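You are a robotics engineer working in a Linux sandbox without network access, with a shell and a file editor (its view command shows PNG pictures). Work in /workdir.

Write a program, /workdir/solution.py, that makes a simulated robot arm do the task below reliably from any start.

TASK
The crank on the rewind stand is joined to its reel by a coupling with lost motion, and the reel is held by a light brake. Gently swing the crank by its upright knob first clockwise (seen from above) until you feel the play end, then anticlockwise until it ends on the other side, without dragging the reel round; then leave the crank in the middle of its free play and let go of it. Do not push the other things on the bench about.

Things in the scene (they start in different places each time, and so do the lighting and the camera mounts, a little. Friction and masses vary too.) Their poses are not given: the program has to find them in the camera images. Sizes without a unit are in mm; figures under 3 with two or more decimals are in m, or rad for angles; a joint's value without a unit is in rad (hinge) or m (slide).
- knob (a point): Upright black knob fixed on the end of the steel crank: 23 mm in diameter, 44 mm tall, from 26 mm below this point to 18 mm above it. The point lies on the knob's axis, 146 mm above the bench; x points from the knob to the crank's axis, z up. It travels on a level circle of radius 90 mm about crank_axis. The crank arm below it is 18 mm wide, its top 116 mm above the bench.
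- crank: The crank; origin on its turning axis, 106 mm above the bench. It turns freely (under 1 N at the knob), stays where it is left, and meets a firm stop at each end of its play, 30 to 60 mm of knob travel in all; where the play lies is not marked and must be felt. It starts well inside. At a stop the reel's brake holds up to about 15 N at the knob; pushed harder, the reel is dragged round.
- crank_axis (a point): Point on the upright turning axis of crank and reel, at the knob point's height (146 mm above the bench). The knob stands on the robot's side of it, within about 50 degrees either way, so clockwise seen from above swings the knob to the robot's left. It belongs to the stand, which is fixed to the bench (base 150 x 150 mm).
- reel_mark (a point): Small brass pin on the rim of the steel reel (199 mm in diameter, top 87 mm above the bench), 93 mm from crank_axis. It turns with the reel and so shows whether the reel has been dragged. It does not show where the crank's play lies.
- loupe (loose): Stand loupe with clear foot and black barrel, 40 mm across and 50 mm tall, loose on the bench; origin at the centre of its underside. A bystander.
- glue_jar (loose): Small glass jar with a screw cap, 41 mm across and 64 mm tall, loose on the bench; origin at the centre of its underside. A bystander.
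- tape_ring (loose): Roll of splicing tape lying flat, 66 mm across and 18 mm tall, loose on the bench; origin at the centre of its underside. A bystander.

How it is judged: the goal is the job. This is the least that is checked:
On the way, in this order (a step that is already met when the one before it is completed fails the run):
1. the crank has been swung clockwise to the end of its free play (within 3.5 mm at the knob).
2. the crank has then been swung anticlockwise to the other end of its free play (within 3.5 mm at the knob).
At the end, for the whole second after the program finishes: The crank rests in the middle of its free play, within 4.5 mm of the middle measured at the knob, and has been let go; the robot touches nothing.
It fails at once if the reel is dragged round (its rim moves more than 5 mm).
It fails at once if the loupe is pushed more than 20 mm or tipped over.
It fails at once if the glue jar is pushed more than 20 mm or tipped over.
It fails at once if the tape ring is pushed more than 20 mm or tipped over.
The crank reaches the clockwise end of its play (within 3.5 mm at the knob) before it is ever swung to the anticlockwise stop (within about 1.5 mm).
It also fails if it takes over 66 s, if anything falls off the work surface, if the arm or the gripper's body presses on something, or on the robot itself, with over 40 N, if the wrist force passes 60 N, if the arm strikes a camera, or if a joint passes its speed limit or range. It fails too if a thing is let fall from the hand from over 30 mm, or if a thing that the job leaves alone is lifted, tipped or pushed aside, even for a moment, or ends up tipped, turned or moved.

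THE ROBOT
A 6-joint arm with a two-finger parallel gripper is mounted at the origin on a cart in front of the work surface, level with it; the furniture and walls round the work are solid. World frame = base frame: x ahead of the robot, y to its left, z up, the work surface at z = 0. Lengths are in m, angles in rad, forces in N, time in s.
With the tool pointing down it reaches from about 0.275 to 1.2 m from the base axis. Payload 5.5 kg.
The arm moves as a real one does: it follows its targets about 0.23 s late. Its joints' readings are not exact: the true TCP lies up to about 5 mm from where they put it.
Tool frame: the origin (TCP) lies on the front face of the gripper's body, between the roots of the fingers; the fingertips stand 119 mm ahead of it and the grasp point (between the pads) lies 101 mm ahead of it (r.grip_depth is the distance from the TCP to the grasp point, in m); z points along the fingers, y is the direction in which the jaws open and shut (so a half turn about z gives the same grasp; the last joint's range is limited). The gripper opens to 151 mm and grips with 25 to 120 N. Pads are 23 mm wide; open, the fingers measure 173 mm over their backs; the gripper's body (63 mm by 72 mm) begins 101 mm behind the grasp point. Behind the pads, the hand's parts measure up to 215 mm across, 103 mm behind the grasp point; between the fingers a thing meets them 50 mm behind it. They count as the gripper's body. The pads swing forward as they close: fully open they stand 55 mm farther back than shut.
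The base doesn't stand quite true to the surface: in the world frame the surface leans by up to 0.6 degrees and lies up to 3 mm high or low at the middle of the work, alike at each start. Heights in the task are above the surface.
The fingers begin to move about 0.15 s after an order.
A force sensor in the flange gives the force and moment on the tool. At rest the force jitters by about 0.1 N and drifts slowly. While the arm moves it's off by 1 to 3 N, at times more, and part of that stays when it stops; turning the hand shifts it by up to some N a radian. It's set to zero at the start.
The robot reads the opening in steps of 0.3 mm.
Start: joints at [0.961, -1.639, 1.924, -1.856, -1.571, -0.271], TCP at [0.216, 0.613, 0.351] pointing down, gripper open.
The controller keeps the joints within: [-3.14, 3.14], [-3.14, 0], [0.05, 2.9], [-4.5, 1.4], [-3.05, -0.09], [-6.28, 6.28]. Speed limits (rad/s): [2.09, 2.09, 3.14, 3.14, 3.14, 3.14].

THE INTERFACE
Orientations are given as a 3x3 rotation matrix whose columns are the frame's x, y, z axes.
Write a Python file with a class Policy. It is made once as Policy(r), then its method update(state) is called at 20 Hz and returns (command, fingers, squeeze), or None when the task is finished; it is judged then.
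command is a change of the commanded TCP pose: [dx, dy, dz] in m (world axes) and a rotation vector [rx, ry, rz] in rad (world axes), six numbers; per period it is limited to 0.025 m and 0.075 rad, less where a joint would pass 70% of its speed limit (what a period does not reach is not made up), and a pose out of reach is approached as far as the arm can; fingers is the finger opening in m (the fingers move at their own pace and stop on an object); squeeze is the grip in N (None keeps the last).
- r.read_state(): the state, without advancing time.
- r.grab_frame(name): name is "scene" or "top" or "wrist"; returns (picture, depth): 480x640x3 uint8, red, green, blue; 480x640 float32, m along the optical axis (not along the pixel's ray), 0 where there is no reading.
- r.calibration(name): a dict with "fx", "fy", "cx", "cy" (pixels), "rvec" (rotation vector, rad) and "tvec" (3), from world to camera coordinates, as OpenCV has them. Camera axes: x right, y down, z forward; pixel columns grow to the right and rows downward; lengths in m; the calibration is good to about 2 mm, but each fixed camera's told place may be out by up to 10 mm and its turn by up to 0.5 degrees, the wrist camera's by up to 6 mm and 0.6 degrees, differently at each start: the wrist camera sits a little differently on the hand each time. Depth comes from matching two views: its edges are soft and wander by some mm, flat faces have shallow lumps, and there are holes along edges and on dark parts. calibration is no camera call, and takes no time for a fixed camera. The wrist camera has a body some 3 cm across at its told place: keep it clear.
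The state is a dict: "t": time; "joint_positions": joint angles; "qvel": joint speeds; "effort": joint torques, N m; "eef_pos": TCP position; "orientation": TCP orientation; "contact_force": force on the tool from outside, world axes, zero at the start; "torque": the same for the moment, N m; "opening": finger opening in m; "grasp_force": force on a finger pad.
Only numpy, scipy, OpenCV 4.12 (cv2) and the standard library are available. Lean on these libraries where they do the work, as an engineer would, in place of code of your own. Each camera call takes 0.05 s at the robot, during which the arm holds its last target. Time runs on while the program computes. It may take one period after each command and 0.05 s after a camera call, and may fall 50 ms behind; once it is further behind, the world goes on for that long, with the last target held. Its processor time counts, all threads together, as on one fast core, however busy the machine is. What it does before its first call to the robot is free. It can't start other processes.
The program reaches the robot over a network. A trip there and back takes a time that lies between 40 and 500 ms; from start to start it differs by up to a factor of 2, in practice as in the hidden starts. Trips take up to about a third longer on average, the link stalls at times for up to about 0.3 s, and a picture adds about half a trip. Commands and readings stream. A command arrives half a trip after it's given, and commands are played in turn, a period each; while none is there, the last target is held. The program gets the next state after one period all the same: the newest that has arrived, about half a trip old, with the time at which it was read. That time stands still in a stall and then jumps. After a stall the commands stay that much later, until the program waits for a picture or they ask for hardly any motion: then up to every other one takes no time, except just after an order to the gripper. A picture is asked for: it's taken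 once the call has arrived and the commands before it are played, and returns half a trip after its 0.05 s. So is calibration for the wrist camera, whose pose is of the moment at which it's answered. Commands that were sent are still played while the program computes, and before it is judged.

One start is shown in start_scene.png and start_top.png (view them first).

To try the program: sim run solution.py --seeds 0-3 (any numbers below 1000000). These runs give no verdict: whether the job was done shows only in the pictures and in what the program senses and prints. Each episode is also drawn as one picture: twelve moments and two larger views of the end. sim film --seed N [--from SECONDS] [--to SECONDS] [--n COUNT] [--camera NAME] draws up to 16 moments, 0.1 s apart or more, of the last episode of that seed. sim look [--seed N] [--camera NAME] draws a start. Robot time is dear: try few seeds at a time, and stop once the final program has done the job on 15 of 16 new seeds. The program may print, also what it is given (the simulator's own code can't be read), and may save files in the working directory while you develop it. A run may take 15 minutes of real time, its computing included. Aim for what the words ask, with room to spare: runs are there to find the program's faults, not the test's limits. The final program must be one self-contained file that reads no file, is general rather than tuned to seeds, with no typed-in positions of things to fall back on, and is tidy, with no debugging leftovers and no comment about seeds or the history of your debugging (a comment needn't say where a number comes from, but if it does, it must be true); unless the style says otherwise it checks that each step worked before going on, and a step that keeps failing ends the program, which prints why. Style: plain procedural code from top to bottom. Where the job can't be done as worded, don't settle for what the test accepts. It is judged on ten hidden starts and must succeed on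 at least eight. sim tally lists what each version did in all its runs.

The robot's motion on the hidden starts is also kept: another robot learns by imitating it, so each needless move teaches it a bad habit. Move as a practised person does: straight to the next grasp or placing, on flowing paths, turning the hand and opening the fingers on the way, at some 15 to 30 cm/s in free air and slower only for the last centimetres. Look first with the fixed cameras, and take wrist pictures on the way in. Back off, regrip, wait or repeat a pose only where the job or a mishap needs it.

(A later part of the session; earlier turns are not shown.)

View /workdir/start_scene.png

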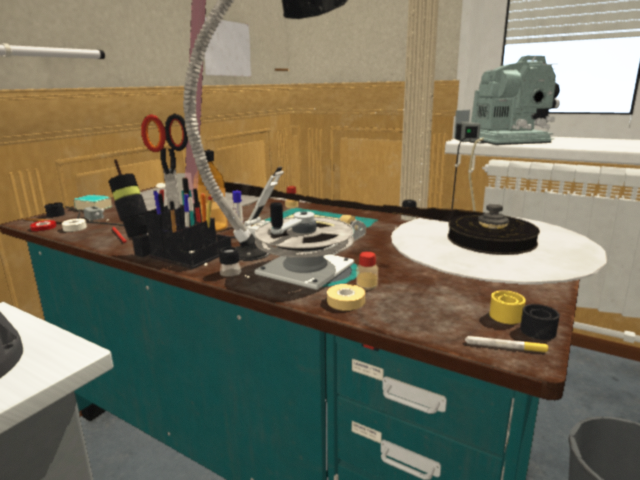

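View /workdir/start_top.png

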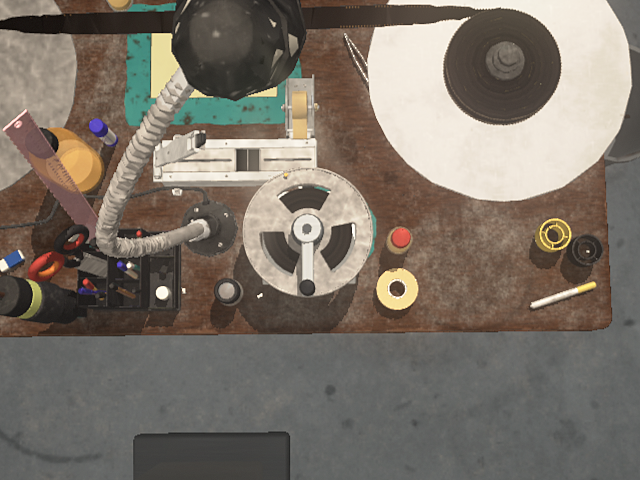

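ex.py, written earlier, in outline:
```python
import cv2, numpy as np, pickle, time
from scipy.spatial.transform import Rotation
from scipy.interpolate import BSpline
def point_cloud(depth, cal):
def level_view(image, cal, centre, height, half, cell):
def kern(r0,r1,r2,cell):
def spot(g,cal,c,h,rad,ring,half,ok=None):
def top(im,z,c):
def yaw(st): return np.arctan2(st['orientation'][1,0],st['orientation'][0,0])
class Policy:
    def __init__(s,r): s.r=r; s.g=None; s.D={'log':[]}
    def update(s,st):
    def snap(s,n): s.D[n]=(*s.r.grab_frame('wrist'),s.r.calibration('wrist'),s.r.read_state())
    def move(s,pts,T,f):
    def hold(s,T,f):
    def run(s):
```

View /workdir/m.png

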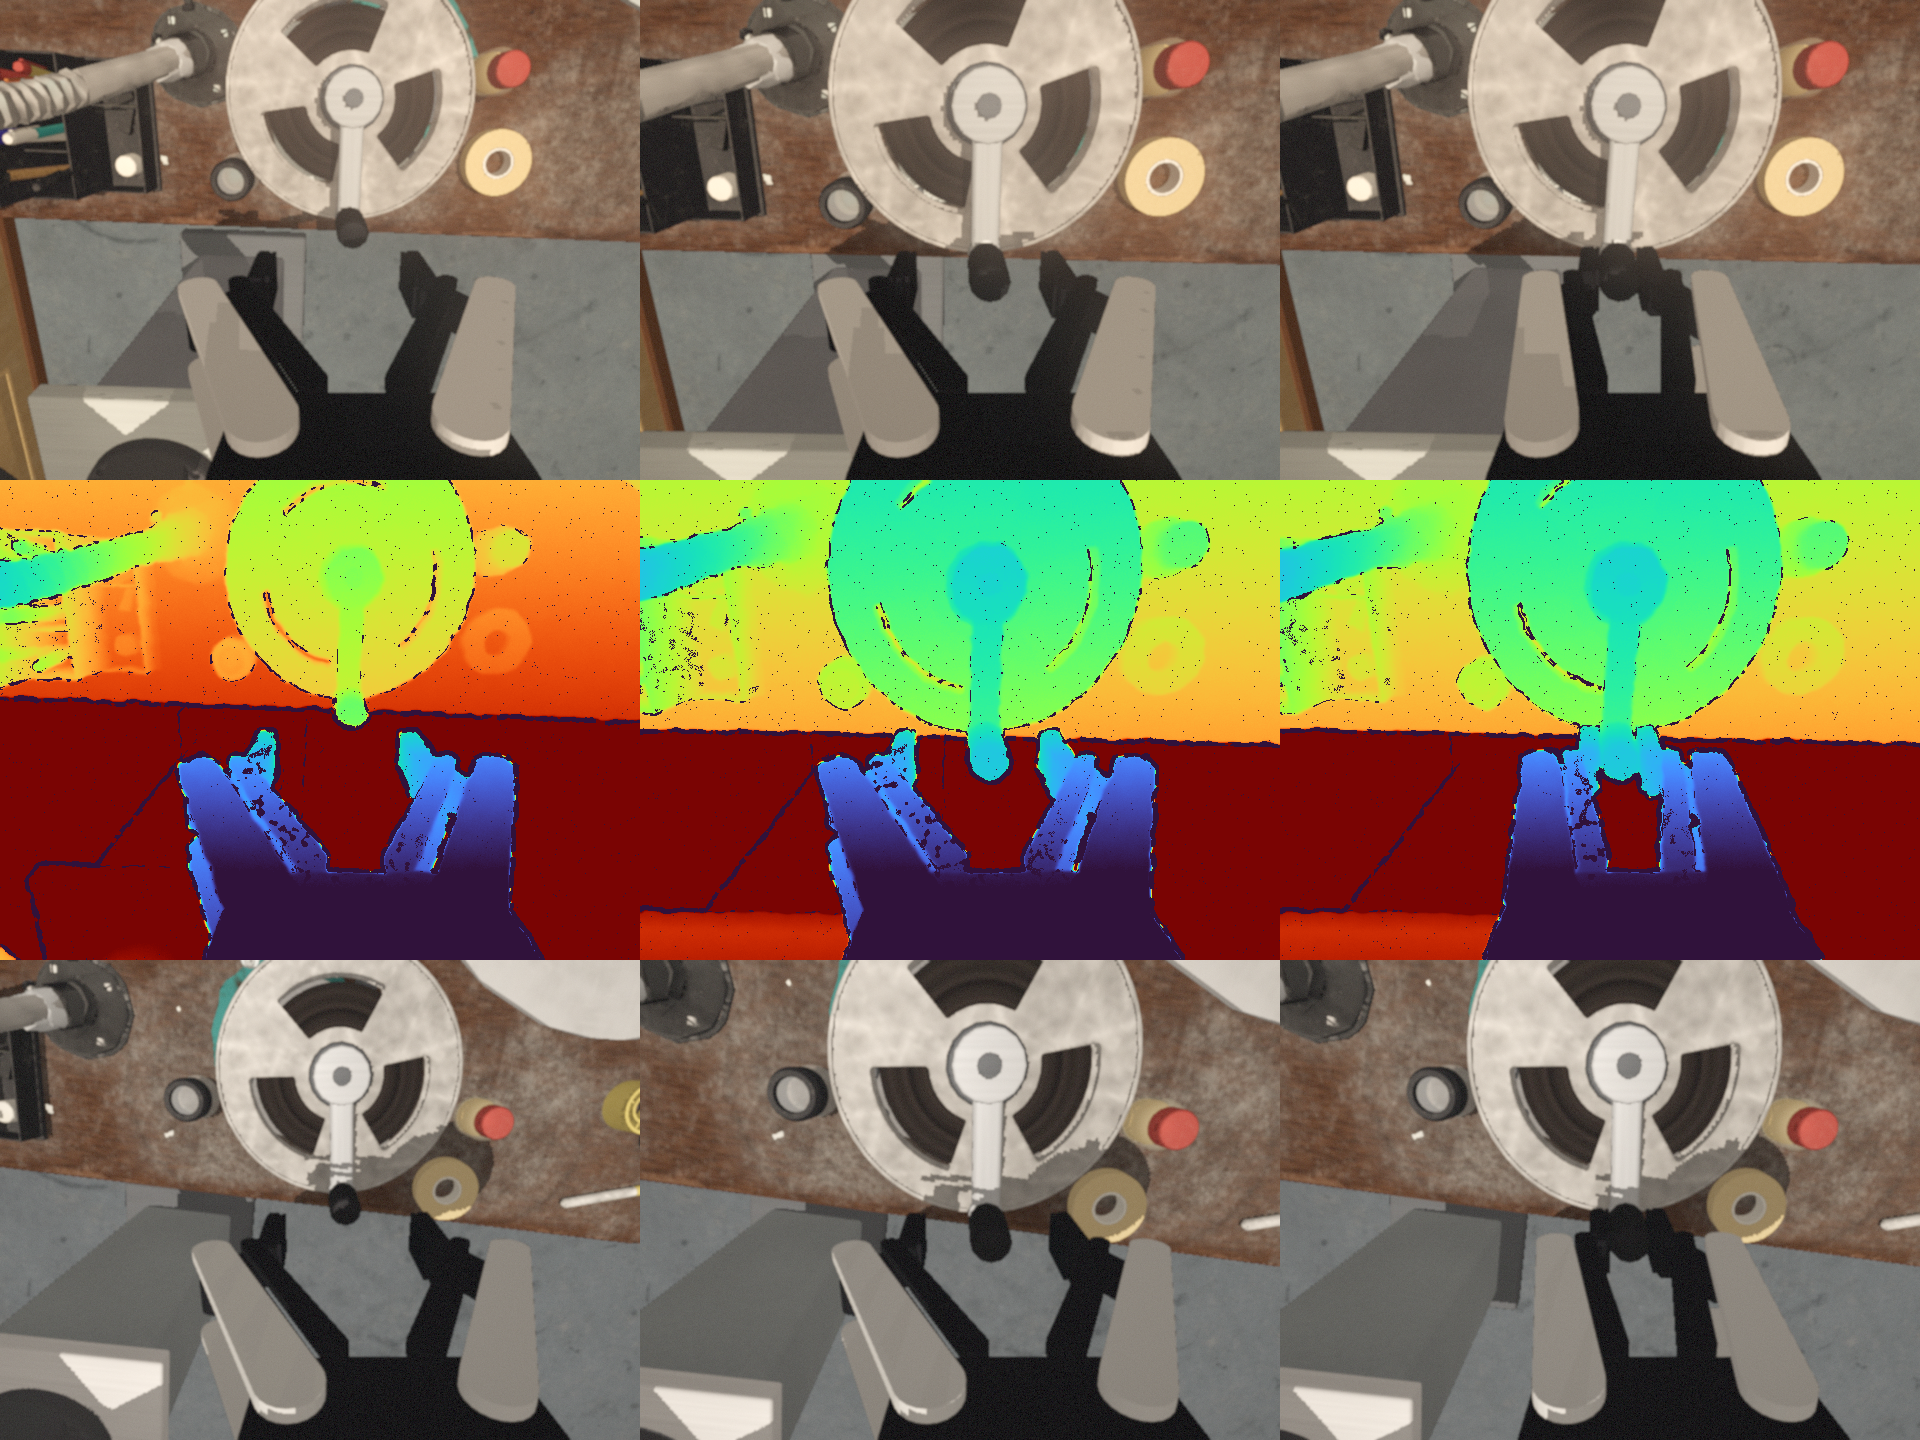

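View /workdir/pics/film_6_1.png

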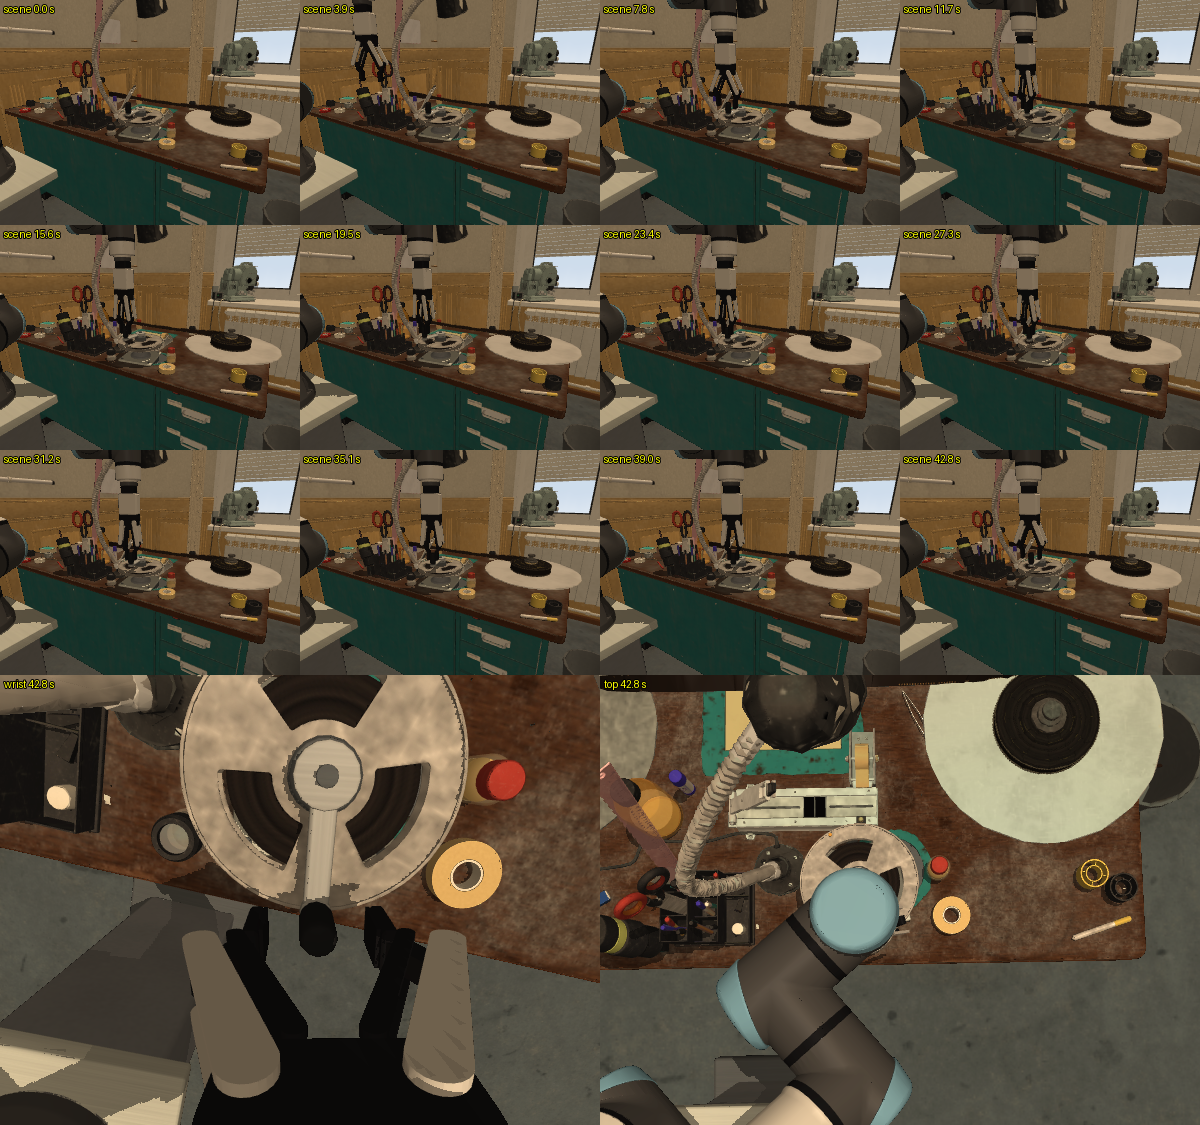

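```bash
cd /workdir; cat > pl.py <<'E'
import cv2,numpy as np
def plot(t,ys,names,lo,hi,W=1800,H=330,step=None):
    im=np.full((H,W,3),255,'u1'); X=lambda a:((a-t[0])/(t[-1]-t[0])*(W-1)); Y=lambda a:(H-1-(a-lo)/(hi-lo)*(H-1))
    for g in np.arange(np.ceil(t[0]),t[-1]): cv2.line(im,(int(X(g)),0),(int(X(g)),H),(230,230,230)); cv2.putText(im,'%d'%g,(int(X(g)),H-3),0,.4,(0,0,0))
    for g in np.arange(lo,hi,step or (hi-lo)/10): cv2.line(im,(0,int(Y(g))),(W,int(Y(g))),(215,215,215)); cv2.putText(im,'%.3g'%round(g,6),(0,int(Y(g))),0,.4,(0,0,0))
    for k,(y,n) in enumerate(zip(ys,names)):
        c=[(0,0,220),(0,150,0),(220,0,0),(0,0,0),(200,0,200)][k]
        cv2.polylines(im,[np.c_[X(t),Y(np.array(y))].astype('i4')],False,c,1,cv2.LINE_AA); cv2.putText(im,n,(60+k*130,15),0,.5,c)
    return im
E
cat > v2.py <<'E'
import pickle,glob
from pl import *
out=[]
for f in sorted(glob.glob('ex_*.pkl'))[-2:]:
    D=pickle.load(open(f,'rb')); L=D['log']; ax,kn=D['est2']
    t=np.array([l[1]['t'] for l in L]); 
    F=np.array([l[1]['orientation'].T@l[1]['contact_force'] for l in L]); M=np.array([l[1]['torque'] for l in L])
    P=np.array([l[1]['eef_pos'] for l in L]); C=np.array([l[2] for l in L])
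    ang=lambda P:np.arctan2(ax[1]-P[:,1],ax[0]-P[:,0])*90
    out+=[plot(t,[*F.T,M[:,2]/.09,-F[:,1]*-1+M[:,2]/.09],['Fx','Fy','Fz','Mz/r','sum'],-30,30,step=5,H=450),plot(t,[ang(P),ang(C),[l[1]['opening']*1000 for l in L]],['s','cmd','open'],-40,60,H=250)]
    i=[k for k,l in enumerate(L) if l[0]=='hold'][0]
    for k in range(i-22,i+20,2): print(L[k][0],'%.2f %.2f %.2f'%(t[k],ang(C)[k],ang(P)[k]),F[k].round(1),(M[k,2]/.09).round(1),L[k][1]['opening'],round(L[k][1]['grasp_force'],1))
cv2.imwrite('m.png',np.vstack(out))
E
python3 v2.py
```

View /workdir/m.png

```text
sw-1 17.91 -12.97 -11.65 [-0.6 -0.4  1.1] 0.7 0.021315999999999998 24.9
sw-1 18.02 -13.18 -11.89 [-1.  -0.2  1.4] 0.6 0.021315999999999998 24.9
sw-1 18.13 -13.39 -12.12 [-0.6 -0.1  1.4] 0.6 0.021315999999999998 24.9
sw-1 18.21 -13.60 -12.27 [-0.5  0.2  1.7] 0.6 0.021315999999999998 24.9
sw-1 18.33 -13.81 -12.54 [0.1 0.6 1.7] 0.5 0.021315999999999998 24.9
sw-1 18.42 -14.02 -12.72 [-0.4  0.5  1.5] 0.6 0.021315999999999998 24.9
sw-1 18.52 -14.23 -12.95 [-0.2  0.3  1.4] 0.6 0.021315999999999998 24.9
sw-1 18.62 -14.44 -13.13 [0.5 0.1 2.1] 0.6 0.021315999999999998 25.0
sw-1 18.73 -14.65 -13.37 [0.5 0.9 2.3] 0.6 0.021315999999999998 25.0
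sw-1 18.82 -14.86 -13.49 [1.2 2.8 3.3] 1.1 0.021315999999999998 25.0
sw-1 18.92 -15.07 -13.59 [1.2 4.7 4.3] 1.5 0.021315999999999998 25.1
hold 19.02 -15.17 -13.71 [1.4 6.5 5.1] 1.9 0.021315999999999998 25.2
hold 19.12 -15.17 -13.81 [1.7 8.  6.6] 2.3 0.021315999999999998 25.3
hold 19.23 -15.17 -13.93 [ 2.6 10.1  7.7] 3.0 0.021315999999999998 25.3
hold 19.32 -15.17 -14.04 [ 2.7 11.4  8.6] 3.4 0.021315999999999998 25.4
hold 19.43 -15.17 -14.16 [ 3.4 12.1  9.2] 3.9 0.021315999999999998 25.5
hold 19.52 -15.17 -14.30 [ 3.3 12.7  9.5] 3.8 0.021315999999999998 25.5
hold 19.62 -15.17 -14.36 [ 3.1 12.6  9.3] 3.8 0.021315999999999998 25.5
hold 19.73 -15.17 -14.40 [ 2.9 12.1  9.5] 3.8 0.021315999999999998 25.5
hold 19.81 -15.17 -14.43 [ 3.1 12.7  9.1] 3.8 0.021315999999999998 25.5
hold 19.92 -15.17 -14.43 [ 3.1 12.4  9.1] 3.8 0.021315999999999998 25.5
sw-1 26.45 -21.41 -20.06 [ 5.9  6.2 -5.9] 1.7 0.021315999999999998 25.8
sw-1 26.55 -21.62 -20.27 [ 5.9  6.4 -5.6] 1.7 0.021315999999999998 25.8
sw-1 26.63 -21.83 -20.45 [ 5.7  6.1 -5.4] 1.7 0.021315999999999998 25.8
sw-1 26.75 -22.04 -20.69 [ 6.   6.3 -5.6] 1.7 0.021315999999999998 25.8
sw-1 26.85 -22.24 -20.91 [ 5.4  6.4 -5.9] 1.7 0.021315999999999998 25.8
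sw-1 26.92 -22.45 -21.04 [ 5.9  6.3 -5.6] 1.7 0.021315999999999998 25.8
sw-1 26.92 -22.66 -21.04 [ 5.9  6.3 -5.6] 1.7 0.021315999999999998 25.8
sw-1 27.15 -22.87 -21.40 [ 6.8  8.8 -4. ] 2.3 0.021315999999999998 25.6
sw-1 27.25 -23.08 -21.51 [ 7.3 10.2 -2.7] 2.8 0.021315999999999998 25.5
sw-1 27.34 -23.29 -21.60 [ 7.6 11.3 -2.1] 3.1 0.021315999999999998 25.4
sw-1 27.45 -23.49 -21.71 [ 7.9 13.3 -1. ] 3.6 0.021315999999999998 25.3
hold 27.54 -23.60 -21.81 [ 8.3 14.5 -0.2] 4.1 0.021315999999999998 25.3
hold 27.65 -23.60 -21.93 [ 8.7 16.3  1.3] 3.9 0.021315999999999998 25.2
hold 27.75 -23.60 -22.04 [ 9.3 18.1  2.5] 3.6 0.021315999999999998 25.1
hold 27.84 -23.60 -22.18 [ 9.1 18.   2.5] 3.8 0.021315999999999998 25.1
hold 27.94 -23.60 -22.37 [ 9.3 18.5  2.7] 3.5 0.021315999999999998 25.1
hold 28.04 -23.60 -22.57 [ 9.3 18.2  2.1] 3.5 0.021315999999999998 25.1
hold 28.14 -23.60 -22.71 [ 9.3 17.8  2.6] 3.5 0.021315999999999998 25.1
hold 28.23 -23.60 -22.77 [ 9.3 18.2  2.7] 3.6 0.021315999999999998 25.1
hold 28.35 -23.60 -22.81 [ 9.2 18.3  2.5] 3.6 0.021315999999999998 25.1
hold 28.42 -23.60 -22.80 [ 8.9 17.9  2. ] 3.6 0.021315999999999998 25.1
```

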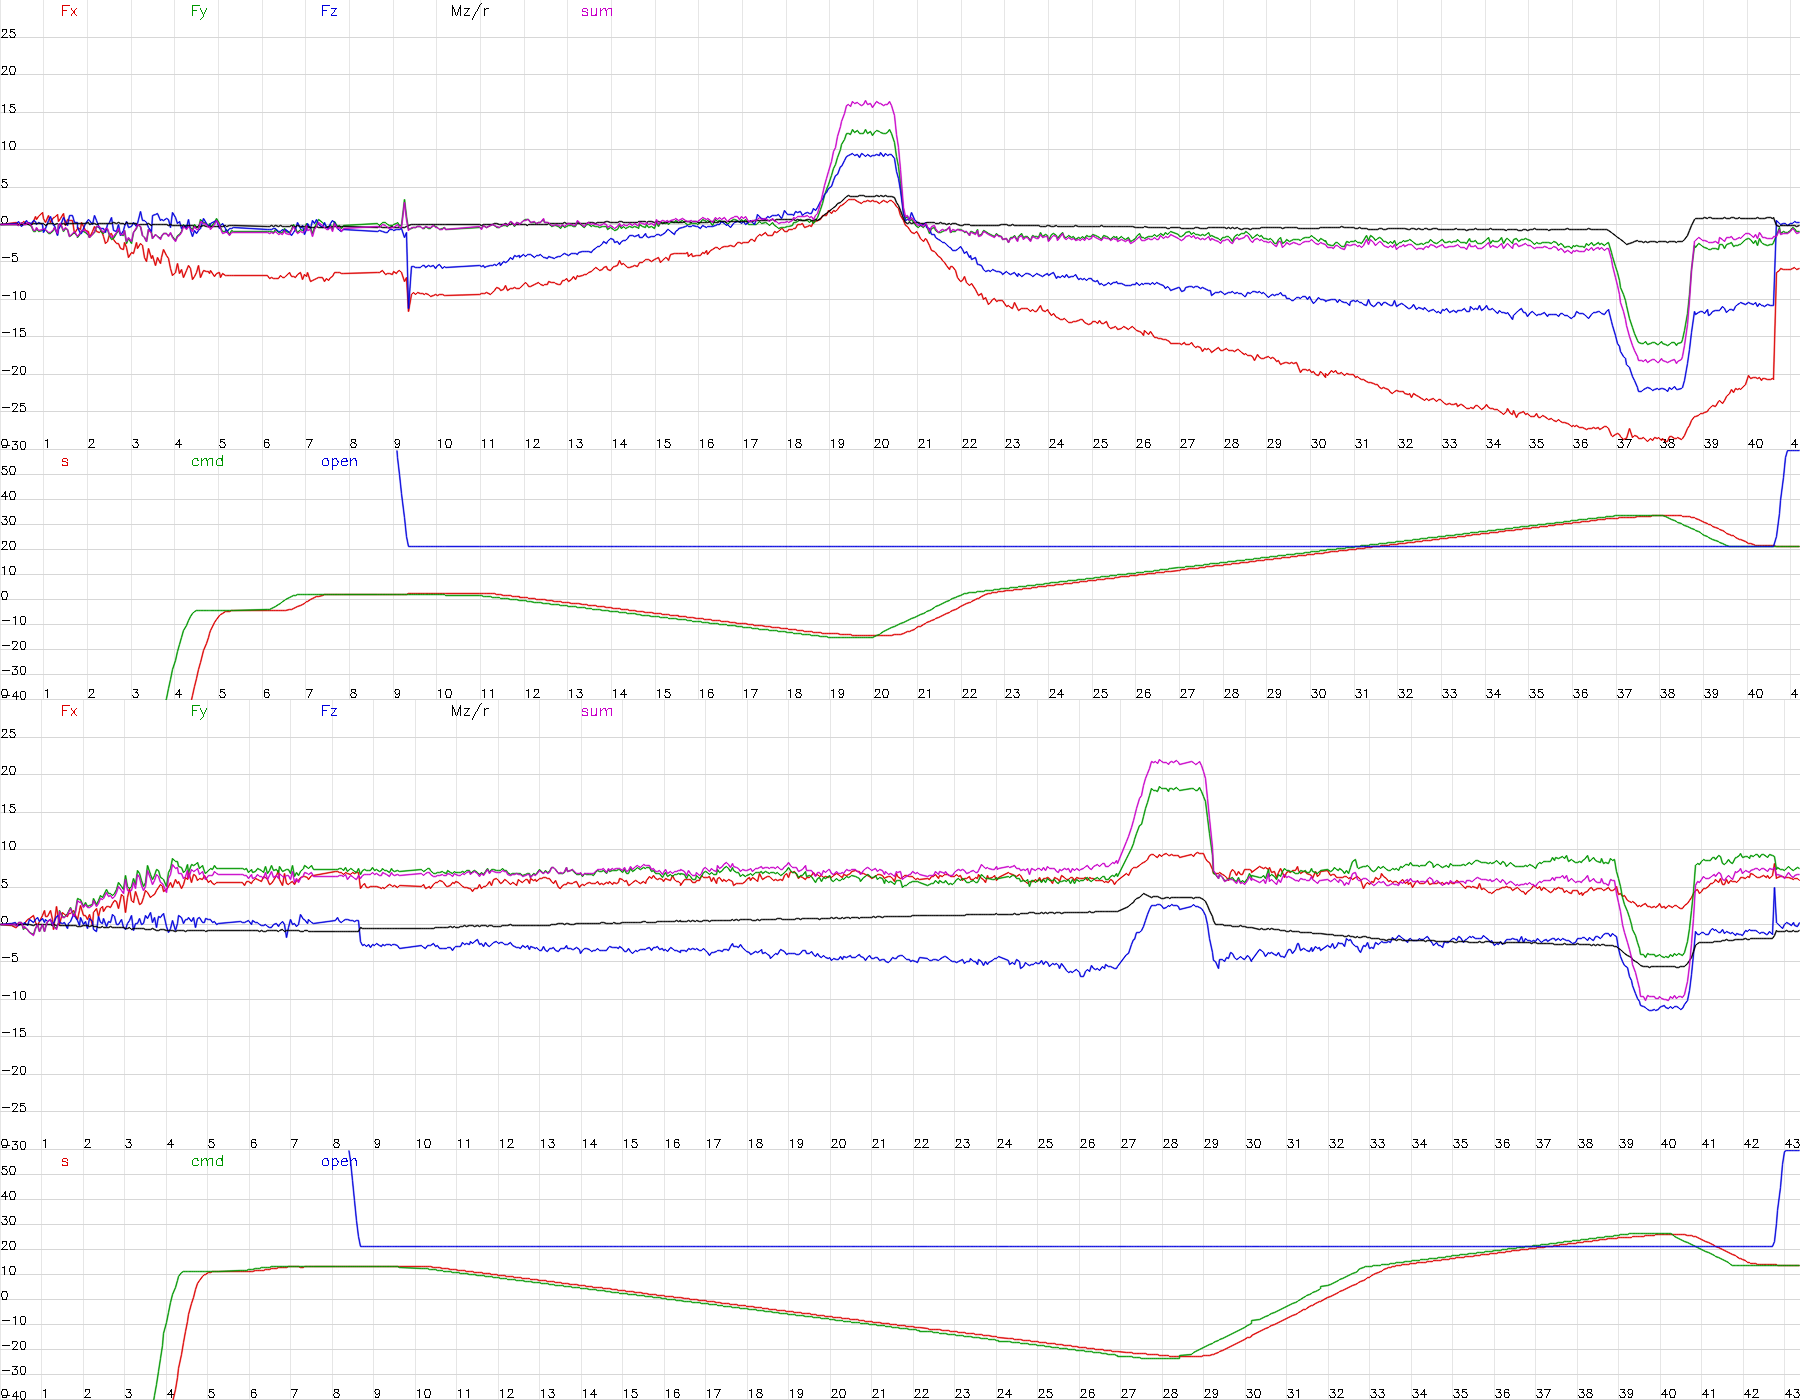

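```bash
cd /workdir; cat > v3.py <<'E'
import pickle,glob
from pl import *
from ex import *
out=[]
for f in sorted(glob.glob('ex_*.pkl'))[-2:]:
    D=pickle.load(open(f,'rb')); L=D['log']; ax,kn=D['est2']
    row=[]
    for n in ('w1','w2'):
        im,z,c,st=D[n]; P=point_cloud(z,c); T=(P-st['eef_pos'])@st['orientation']
        dd=np.linalg.norm(P[:,:2]-ax,axis=1); dk=np.linalg.norm(P[:,:2]-kn,axis=1)
        reel=np.median(P[(dd>.08)&(dd<.092)&(dk>.03),2]); 
        k=P[(dk<.025)&(P[:,2]>reel+.070)&(P[:,2]<reel+.085)]; h=P[(dd<.035)&(P[:,2]>reel+.022)]
        print(n,'reel',reel.round(4),'hubz',np.median(P[(dd<.018)&(dd>.01),2]).round(4),np.median(P[dd<.005,2]).round(4),'knob',k.mean(0).round(4),len(k),kn,'hub',h.mean(0).round(4),ax)
        for sg in (-1,1):
            m=(T[:,2]>.085)&(T[:,2]<.125)&(abs(T[:,0])<.03)&(sg*T[:,1]>.02)&(sg*T[:,1]<.07)
            print('   ',m.sum(),[np.percentile(T[m,i],[5,50,95]).round(4) for i in range(3)])
        for a,b in ((1,2),(1,0)):
            I=np.zeros((400,480,3),'u1'); m=(T[:,2]>(.05 if b==2 else .085))&(T[:,2]<.15)&(abs(T[:,0])<.04)&(abs(T[:,1])<.059)
            I[np.clip((T[m,b]-(.1 if b==2 else 0))*4000+200,0,399).astype(int),(T[m,a]*4000+240).astype(int)]=255
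            I[200]=I[:,240]=(0,0,255); row.append(I)
    out.append(np.hstack(row))
    t=np.array([l[1]['t'] for l in L]);P=np.array([l[1]['eef_pos'] for l in L]); C=np.array([l[2] for l in L])
    ang=lambda P:np.arctan2(ax[1]-P[:,1],ax[0]-P[:,0])*90
    out.append(plot(np.arange(len(t))*.05,[np.abs(ang(C)-ang(P))/2.09,np.arange(len(t))*.05-t+2],['lag','wall-t'],0,1.2,W=1920,step=.1))
cv2.imwrite('m.png',np.vstack(out))
E
python3 v3.py
```

View /workdir/m.png

```text
w1 reel 0.3059 hubz 0.1167 0.1207 knob [nan nan nan] 0 [ 0.433  -0.2255] hub [nan nan nan] [ 0.519  -0.2235]
    392 [array([-0.0111,  0.0075,  0.0096]), array([-0.0583, -0.0437, -0.0404]), array([0.0859, 0.0949, 0.1174])]
    553 [array([-0.0116,  0.0053,  0.0099]), array([0.0289, 0.0306, 0.0421]), array([0.0859, 0.094 , 0.1127])]
w2 reel 0.0826 hubz 0.1168 0.1208 knob [ 0.4328 -0.2255  0.1592] 1121 [ 0.433  -0.2255] hub [ 0.5163 -0.2237  0.1158] [ 0.519  -0.2235]
    422 [array([-0.0135,  0.0082,  0.0101]), array([-0.0553, -0.0435, -0.0406]), array([0.0861, 0.0955, 0.1163])]
    636 [array([-0.0132,  0.0053,  0.0104]), array([0.029 , 0.031 , 0.0438]), array([0.0858, 0.0948, 0.1147])]
w1 reel 0.0832 hubz 0.1177 0.122 knob [ 0.4394 -0.3433  0.1598] 557 [ 0.439  -0.3435] hub [ 0.5216 -0.3311  0.1165] [ 0.5245 -0.331 ]
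    345 [array([-0.0133,  0.0085,  0.0099]), array([-0.0522, -0.0394, -0.0347]), array([0.0857, 0.094 , 0.1136])]
    561 [array([-0.0161,  0.0033,  0.0094]), array([0.0347, 0.0365, 0.0513]), array([0.0858, 0.0958, 0.1153])]
w2 reel 0.0839 hubz 0.1177 0.1218 knob [ 0.4391 -0.3434  0.1601] 909 [ 0.439  -0.3435] hub [ 0.5218 -0.3316  0.1169] [ 0.5245 -0.331 ]
    325 [array([-0.012 ,  0.0081,  0.0099]), array([-0.0492, -0.0394, -0.0347]), array([0.0859, 0.0939, 0.1147])]
    640 [array([-0.0133,  0.0045,  0.0098]), array([0.0351, 0.0366, 0.0463]), array([0.086 , 0.0948, 0.1134])]
/workdir/v3.py:13: RuntimeWarning: Mean of empty slice.
  print(n,'reel',reel.round(4),'hubz',np.median(P[(dd<.018)&(dd>.01),2]).round(4),np.median(P[dd<.005,2]).round(4),'knob',k.mean(0).round(4),len(k),kn,'hub',h.mean(0).round(4),ax)
numpy/_core/_methods.py:136: RuntimeWarning: invalid value encountered in divide
  ret = um.true_divide(
```

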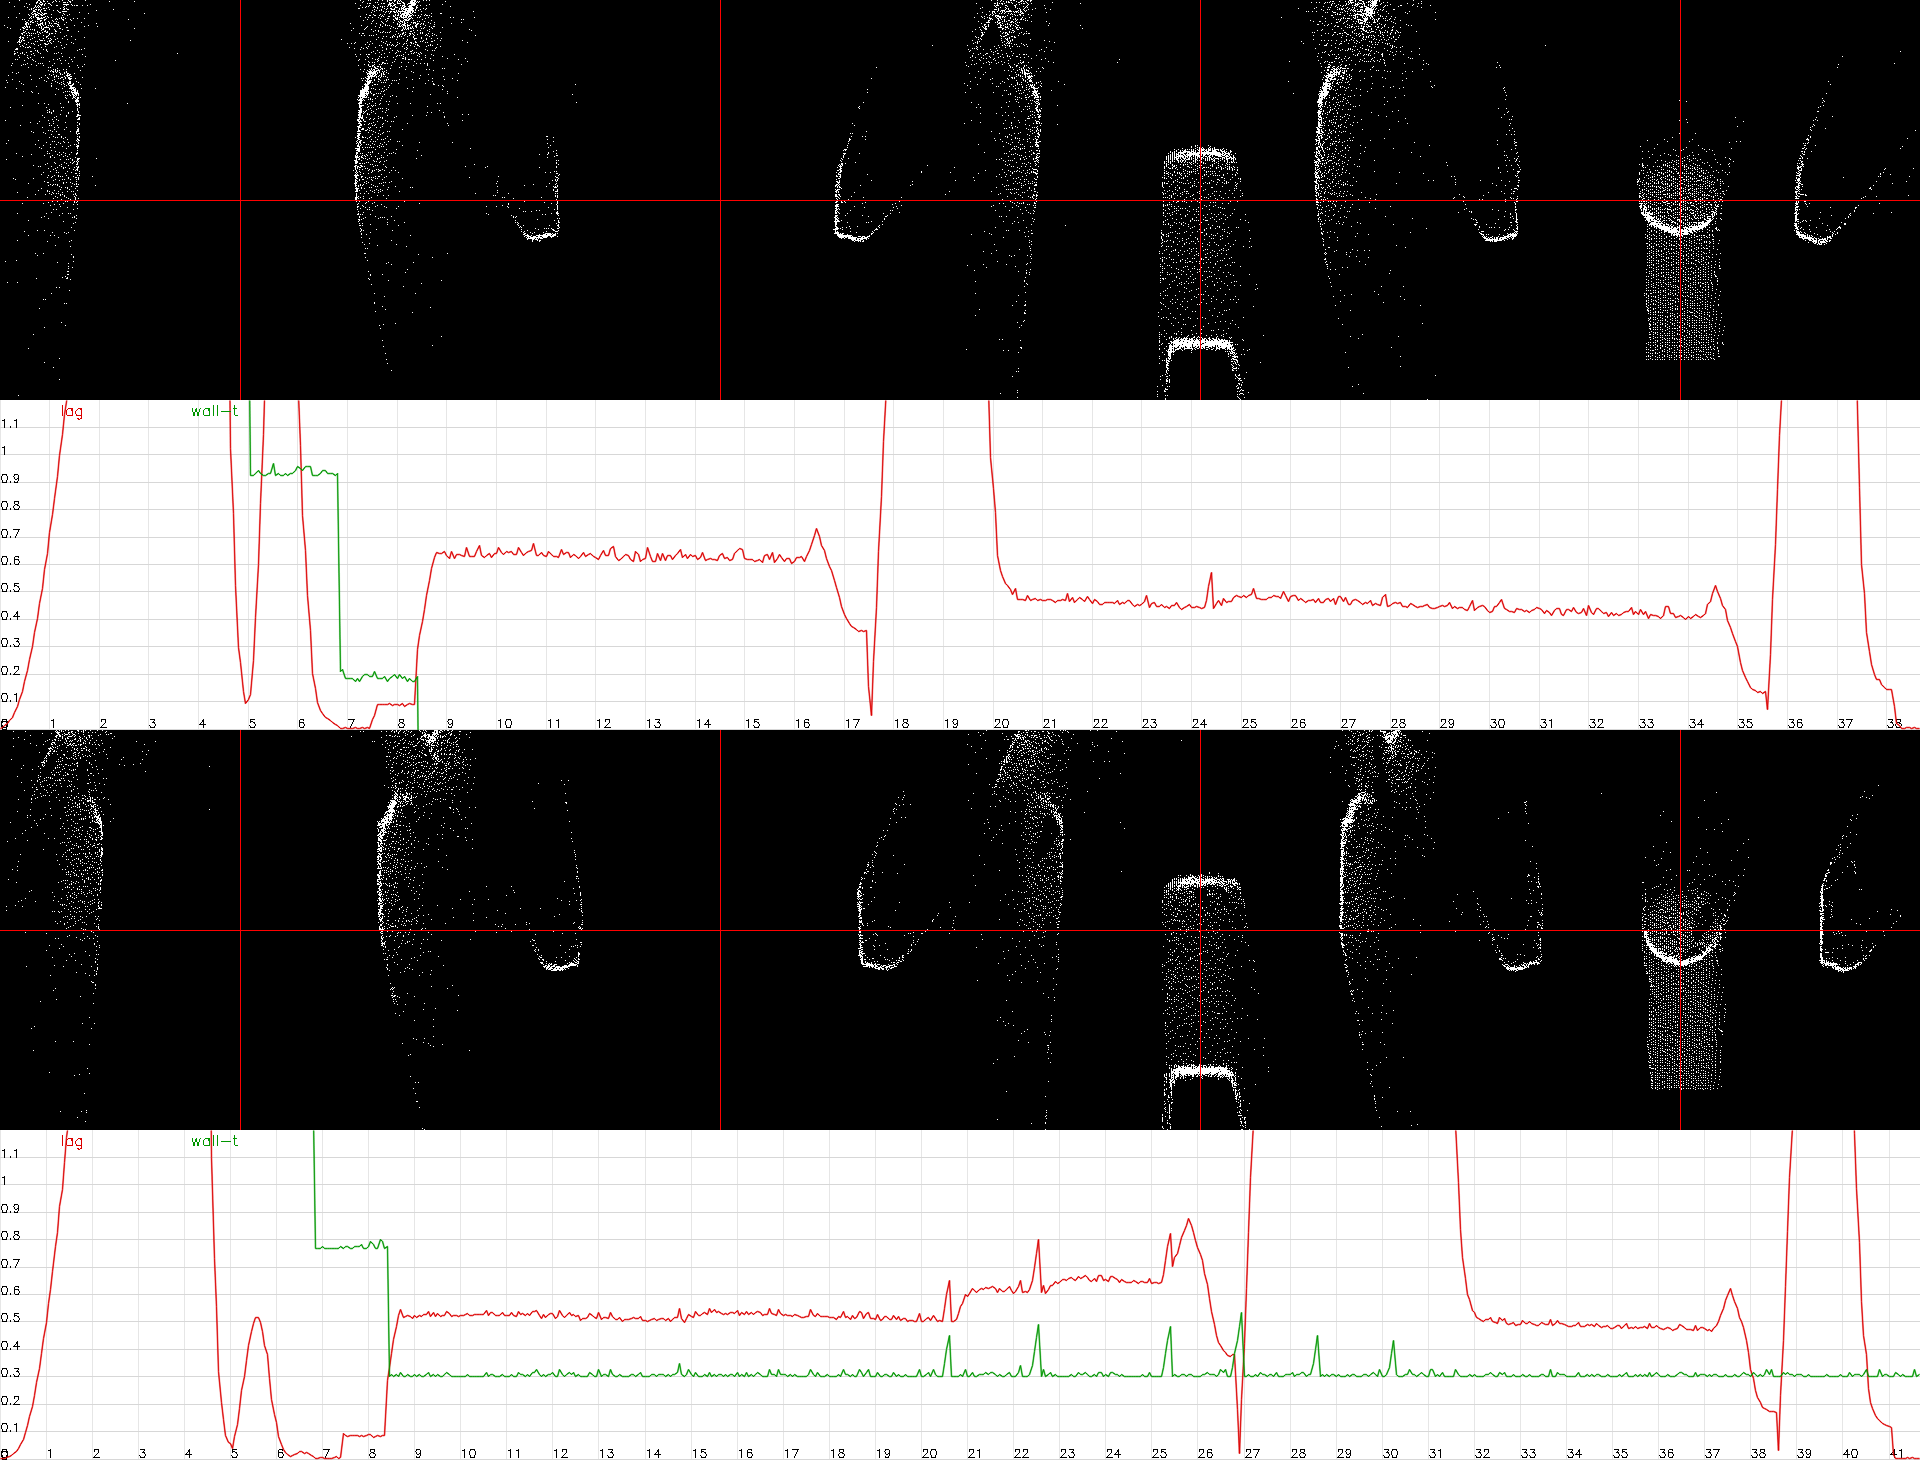

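```bash
cd /workdir; cat > solution.py <<'E'
"""Feel out both ends of a crank's free play and leave the crank in the middle.

The hand always points down, so a pose is (x, y, z, yaw) of the TCP. A place on
the knob's circle is its arc length, growing anticlockwise. Every step that
moves the robot is a generator which yields one command per period.
"""
from types import SimpleNamespace

import cv2
import numpy as np
from scipy.interpolate import BSpline
from scipy.spatial.transform import Rotation

PERIOD = 0.05

# The rewind stand; heights are above the bench.
CRANK_RADIUS = 0.090
KNOB_RADIUS = 0.0115
KNOB_TOP = 0.164
KNOB_POINT = 0.146
HUB_TOP = 0.124
HUB_DOT_RADIUS = 0.007
REEL_RADIUS = 0.0995
LEAST_PLAY, MOST_PLAY = 0.030, 0.060

# Reaching and holding.
TUCK_REACH = 0.33       # the hand swings past the bench this close to the base
LOOK_HEIGHT = 0.07      # the wrist picture is taken this far above the grasp
OPEN = 0.060
HOLD = 0.024
SQUEEZE = 25.0

# Feeling.
FEEL_SPEED = 0.0025
FEEL_LEAD = 0.0009
SWING_SPEED = 0.025
TOUCH_FORCE = 2.0
STOP_FORCE = 5.0
CLOCKWISE, ANTICLOCKWISE = -1, 1


class StepFailed(Exception):
    """A step did not work; the text says why."""


# ---------------------------------------------------------------- seeing

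def point_cloud(depth, cal):
    """World points of all pixels that have a depth reading."""
    v, u = np.nonzero(depth)
    z = depth[v, u]
    in_camera = np.c_[(u - cal["cx"]) / cal["fx"] * z, (v - cal["cy"]) / cal["fy"] * z, z]
    return (in_camera - cal["tvec"]) @ Rotation.from_rotvec(cal["rvec"]).as_matrix()


def disc_contrast(grid, cell, radius, surround):
    """For each cell, the mean over a disc minus the mean over the ring round it."""
    n = int(surround / cell)
    distance = np.hypot(*np.mgrid[-n:n + 1, -n:n + 1]) * cell
    disc = distance < radius
    ring = ~disc & (distance < surround)
    kernel = disc / disc.sum() - ring / ring.sum()
    return cv2.filter2D(grid, -1, kernel, borderType=cv2.BORDER_CONSTANT)


def find_hub(picture, cal, guess, height, within):
    """Centre (x, y) of the dark dot on the crank's bright hub."""
    cell, surround = 0.0005, 2 * HUB_DOT_RADIUS
    margin = round(surround / cell)
    size = 2 * (round(within / cell) + margin) + 1
    corner = guess - size // 2 * cell
    lens = np.array([[cal["fx"], 0, cal["cx"]], [0, cal["fy"], cal["cy"]], [0, 0, 1]])
    pose = np.c_[Rotation.from_rotvec(cal["rvec"]).as_matrix(), cal["tvec"]]
    plane = np.array([[cell, 0, corner[0]], [0, cell, corner[1]], [0, 0, height], [0, 0, 1]])
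    level = cv2.warpPerspective(picture.max(axis=2), lens @ pose @ plane, (size, size),
                                flags=cv2.INTER_LINEAR | cv2.WARP_INVERSE_MAP)
    score = -disc_contrast(np.log(level + 10.0), cell, HUB_DOT_RADIUS, surround)
    _, contrast, _, best = cv2.minMaxLoc(score[margin:-margin, margin:-margin])
    if contrast < 0.12:
        raise StepFailed("the crank's hub is not to be seen")
    return corner + (np.array(best) + margin) * cell


def find_knob(points, axis, bench):
    """The crank's yaw (knob towards axis): the knob is all that stands above the crank arm."""
    to_axis = axis - points[:, :2]
    height = points[:, 2] - bench
    on_knob = ((np.abs(np.linalg.norm(to_axis, axis=1) - CRANK_RADIUS) < 1.5 * KNOB_RADIUS)
               & (to_axis[:, 0] > 0.3 * CRANK_RADIUS)
               & (height > KNOB_POINT - 0.010) & (height < KNOB_TOP + 0.012))
    if on_knob.sum() < 10:
        raise StepFailed("the knob is not to be seen")
    return np.median(np.arctan2(to_axis[on_knob, 1], to_axis[on_knob, 0]))


def look_from_top(r):
    """The crank's axis and yaw, good to a couple of centimetres."""
    picture, depth = r.grab_frame("top")
    cal = r.calibration("top")
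    points = point_cloud(depth, cal)
    bench = np.median(points[np.abs(points[:, 2]) < 0.03, 2])

    # The reel is the bright disc of the right size and height.
    brightness = picture.max(axis=2)[depth > 0]
    height = points[:, 2] - bench
    steel = points[(height > 0.065) & (height < 0.135) & (brightness > np.median(brightness)), :2]
    if len(steel) == 0:
        raise StepFailed("nothing stands as high as the reel")
    cell = 0.004
    corner = steel.min(axis=0)
    cells = np.round((steel - corner) / cell).astype(int)
    grid = np.zeros(cells.max(axis=0)[::-1] + 1)
    grid[cells[:, 1], cells[:, 0]] = 1
    _, fit, _, best = cv2.minMaxLoc(disc_contrast(grid, cell, REEL_RADIUS, 1.3 * REEL_RADIUS))
    if fit < 0.4:
        raise StepFailed("the reel is not to be seen")

    axis = find_hub(picture, cal, corner + np.array(best) * cell, bench + HUB_TOP, 0.015)
    return axis, find_knob(points, axis, bench)


def look_from_wrist(r, arm, rough_axis):
    """The crank's axis and yaw and the bench's height, as the hand has to take them."""
    picture, depth = r.grab_frame("wrist")
    cal = r.calibration("wrist")
    arm.state = r.read_state()
    points = point_cloud(depth, cal)

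    # The pads stand evenly either side of the tool's axis, so wherever else
    # they appear is the error in the camera's told place.
    tool = arm.state["orientation"]
    x, y, z = ((points - arm.state["eef_pos"]) @ tool).T
    pads = y[(np.abs(x) < 0.02) & (np.abs(z - r.grip_depth) < 0.012) & (np.abs(y) < OPEN)]
    left, right = pads[pads < 0], pads[pads > 0]
    if min(len(left), len(right)) < 20:
        raise StepFailed("the finger pads are not to be seen")
    error = tool[:, 1] * (np.percentile(left, 90) + np.percentile(right, 10)) / 2

    axis = find_hub(picture, cal, rough_axis, HUB_TOP, 0.03)
    hub = points[np.linalg.norm(points[:, :2] - axis, axis=1) < HUB_DOT_RADIUS]
    if len(hub) < 20:
        raise StepFailed("there is no depth reading on the hub")
    bench = np.median(hub[:, 2]) - HUB_TOP
    return axis - error[:2], find_knob(points, axis, bench), bench


# ---------------------------------------------------------------- moving

def hand_pose(state):
    tool = state["orientation"]
    return np.r_[state["eef_pos"], np.arctan2(tool[1, 0], tool[0, 0])]


def knob_pose(crank, arc, above=0.0):
    """The pose that holds the knob at this arc, with the jaws along its circle."""
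    yaw = arc / CRANK_RADIUS
    xy = crank.axis - CRANK_RADIUS * np.array([np.cos(yaw), np.sin(yaw)])
    return np.r_[xy, crank.grasp_z + above, yaw]


def hand_arc(arm, crank):
    to_axis = crank.axis - arm.state["eef_pos"][:2]
    return CRANK_RADIUS * np.arctan2(to_axis[1], to_axis[0])


def crank_force(arm, crank):
    """The moment on the hand about the crank's axis, as an anticlockwise force at the knob."""
    lever = np.r_[arm.state["eef_pos"][:2] - crank.axis, 0]
    moment = np.cross(lever, arm.state["contact_force"]) + arm.state["torque"]
    return moment[2] / CRANK_RADIUS


def command(arm, pose):
    """The command that makes this pose the target."""
    dx, dy, dz, turn = pose - arm.target
    arm.target = pose
    return [dx, dy, dz, 0.0, 0.0, turn], arm.fingers, SQUEEZE


def progress(distance, speed, ramp):
    """The share of a move that is done after each period, easing in and out."""
    cruise = np.ones(max(1, int(np.ceil(abs(distance) / speed / PERIOD))))
    steps = np.convolve(cruise, np.hanning(round(ramp / PERIOD) + 2)[1:-1])
    return np.cumsum(steps) / steps.sum()


def glide(arm, control_poses, speed, ramp):
    """The poses, one per period, of a smooth curve to the last of the control poses."""
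    poses = np.vstack([arm.target, *control_poses])
    degree = min(3, len(poses) - 1)
    knots = np.r_[np.zeros(degree), np.linspace(0, 1, len(poses) - degree + 1), np.ones(degree)]
    curve = BSpline(knots, poses, degree)
    u = np.linspace(0, 1, 300)
    length = np.r_[0, np.cumsum(np.linalg.norm(np.diff(curve(u)[:, :3], axis=0), axis=1))]
    return curve(np.interp(progress(length[-1], speed, ramp) * length[-1], length, u))


def wait_until(arm, done, failure, patience=2.5):
    """Hold the target until done() is true."""
    for _ in range(round(patience / PERIOD)):
        if done():
            return
        yield command(arm, arm.target)
    raise StepFailed(failure)


def off_target(arm):
    return np.linalg.norm(arm.state["eef_pos"] - arm.target[:3])


def swing(arm, crank, goal):
    """Swing the knob briskly through play that is known to be free."""
    start = arm.target[3] * CRANK_RADIUS
    for share in progress(goal - start, SWING_SPEED, 0.3):
        yield command(arm, knob_pose(crank, start + share * (goal - start)))


def feel_for_stop(arm, crank, direction, limit):
    """Swing the knob gently until it meets a stop, and return the hand's arc there."""
    arcs, forces = [], []
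    arc = arm.target[3] * CRANK_RADIUS
    while direction * (limit - arc) > 0:
        here = hand_arc(arm, crank)
        arcs.append(here)
        forces.append(-direction * crank_force(arm, crank))
        behind = direction * (here - np.array(arcs))
        free = np.array(forces)[(behind > 0.0008) & (behind < 0.004)]
        push = forces[-1] - (np.median(free) if len(free) else forces[0])
        if push > STOP_FORCE:
            return here
        speed = FEEL_SPEED if push < TOUCH_FORCE else FEEL_SPEED / 5
        room = FEEL_LEAD - direction * (arc - here)
        arc += direction * np.clip(room, 0, speed * PERIOD)
        yield command(arm, knob_pose(crank, arc))
    raise StepFailed("no stop was felt within the largest play")


# ---------------------------------------------------------------- the job

def centre_crank(r, arm):
    axis, yaw = look_from_top(r)
    crank = SimpleNamespace(axis=axis, grasp_z=KNOB_POINT + r.grip_depth)

    start, over_knob = arm.target, knob_pose(crank, yaw * CRANK_RADIUS, LOOK_HEIGHT)
    tucked = np.array([start + share * (over_knob - start) for share in (0.3, 0.65, 0.95)])
    tucked[:, 0] = TUCK_REACH
    arm.fingers = OPEN
    for pose in glide(arm, [*tucked, over_knob], 0.28, 0.7):
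        yield command(arm, pose)
    yield from wait_until(arm, lambda: off_target(arm) < 0.01, "the hand did not get over the knob")

    crank.axis, yaw, bench = look_from_wrist(r, arm, axis)
    crank.grasp_z += bench
    first = yaw * CRANK_RADIUS
    print("top", axis, over_knob[3], "wrist", crank.axis, yaw, bench)
    arm.crank = crank
    for pose in glide(arm, [knob_pose(crank, first, 0.045), knob_pose(crank, first, 0.03), knob_pose(crank, first)], 0.12, 0.5):
        yield command(arm, pose)
    yield from wait_until(arm, lambda: off_target(arm) < 0.002, "the hand did not get down to the knob")

    for arm.fingers in (0.026, 0.024, 0.0235, 0.023, 0.0225, 0.022, 0.021, HOLD):
        for _ in range(16):
            yield command(arm, arm.target)
        print(arm.fingers, arm.state["opening"], arm.state["grasp_force"], arm.state["contact_force"])

    cw = yield from feel_for_stop(arm, crank, CLOCKWISE, first - MOST_PLAY)
    yield from swing(arm, crank, max(first, cw + LEAST_PLAY - 0.003))
    acw = yield from feel_for_stop(arm, crank, ANTICLOCKWISE, cw + MOST_PLAY + 0.008)
    print(cw - first, acw - first)
    yield from swing(arm, crank, (cw + acw) / 2)
    yield from wait_until(arm, lambda: off_target(arm) < 0.0005, "not in the middle")
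    arm.fingers = OPEN
    yield from wait_until(arm, lambda: arm.state["opening"] > 0.04, "the fingers did not open")


class Policy:
    def __init__(self, r):
        self.r = r
        self.arm = None
        self.job = None

    def update(self, state):
        if self.job is None:
            self.arm = SimpleNamespace(target=hand_pose(state), fingers=state["opening"])
            self.job = centre_crank(self.r, self.arm)
        self.arm.state = state
        try:
            return next(self.job, None)
        except StepFailed as failure:
            print("Stopped:", failure)
            return None
E
cat > logger.txt <<'E'


import pickle as _p, time as _t
_P = Policy
class _R:
    def __init__(s, r, D): s.r=r; s.D=D; s.grip_depth=r.grip_depth
    def read_state(s): x=s.r.read_state(); s.D['rs']=x; return x
    def grab_frame(s,n): x=s.r.grab_frame(n); s.D.setdefault(n,x); return x
    def calibration(s,n): x=s.r.calibration(n); s.D.setdefault(n+'_c',x); return x
class Policy(_P):
    def __init__(s, r): s.D={'log':[]}; s.raw=r; super().__init__(_R(r,s.D))
    def update(s, st):
        c=super().update(st)
        s.D['log'].append((st,s.arm.target.copy(),s.arm.fingers))
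        g=s.job.gi_frame
        if g is not None: s.D['vars']={k:v for k,v in g.f_locals.items() if k not in('r','arm') and not callable(v)}
        if c is None:
            s.D['end_top']=s.raw.grab_frame('top'); s.D['end']=(*s.raw.grab_frame('wrist'),s.raw.calibration('wrist'))
            n='/workdir/lg_%d.pkl'%(_t.time()*1000%1e9); _p.dump(s.D,open(n,'wb')); print(n)
        return c
E
cat > v4.py <<'E'
import pickle,glob,sys
from pl import *
out=[]
for f in sys.argv[1:]:
    D=pickle.load(open(f,'rb')); L=D['log']; ax=D['vars']['crank'].axis
    t=np.array([l[0]['t'] for l in L]); 
    F=np.array([l[0]['orientation'].T@l[0]['contact_force'] for l in L]); M=np.array([l[0]['torque'] for l in L])
    P=np.array([l[0]['eef_pos'] for l in L]); C=np.array([l[1] for l in L])
    ang=lambda P:np.arctan2(ax[1]-P[:,1],ax[0]-P[:,0])*90
    i=np.argmax(P[:,2]<.27); F=F-F[i]; M=M-M[i]
    out+=[plot(t,[*F.T,M[:,2]/.09,F[:,1]+M[:,2]/.09],['Fx','Fy','Fz','Mz/r','sum'],-20,20,step=5,H=330),plot(t,[ang(P),ang(C),[l[0]['opening']*1000 for l in L],[l[0]['grasp_force'] for l in L]],['s','cmd','open','gf'],-60,60,H=170,step=20)]
cv2.imwrite('m.png',np.vstack(out))
E
cat solution.py logger.txt > dev.py; sim run dev.py --seeds 1; python3 v4.py $(ls lg_*.pkl|tail -1)
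```

View /workdir/m.png

```text
seed 1: ran (49.58 s, 0.14 s of it while the program computed)
  peaks (forces smoothed over 0.04 s; joint_speed as a share of its limit): {'wrist_N': 11.11, 'joint_speed': 0.42}
  printed:
    top [ 0.51664375 -0.21555075] 0.01995078234561692 wrist [ 0.51925196 -0.22897218] 0.0221306159913292 -0.0034107436896705506
    0.026 0.025988 0.0 [-6.52418747 -0.2308512   0.32013757]
    0.024 0.023944 0.0 [-6.42059369  0.05790797  0.34889412]
    0.0235 0.02336 0.07478431100025773 [-7.03554358  0.18055542  0.4275635 ]
    0.023 0.023067999999999998 1.5209748324014072 [-7.46862912 -0.14322282  0.59534105]
    0.0225 0.022776 6.712141375173815 [-7.38955365e+00 -5.71195711e-03  1.73392935e+00]
    0.022 0.022484 12.431481184903532 [-7.72618409  0.14989513  2.59171675]
    0.021 0.021608 24.493150301277637 [-8.59960415  0.43436776  3.87927794]
    0.024 0.023944 0.0 [-6.50142538 -0.10569671  0.3258926 ]
    -0.02189170340819832 0.026420115302857275
    /workdir/lg_219587372.pkl
seed 1 drawn, picture: /workdir/pics/film_7_1.png
1 run
```

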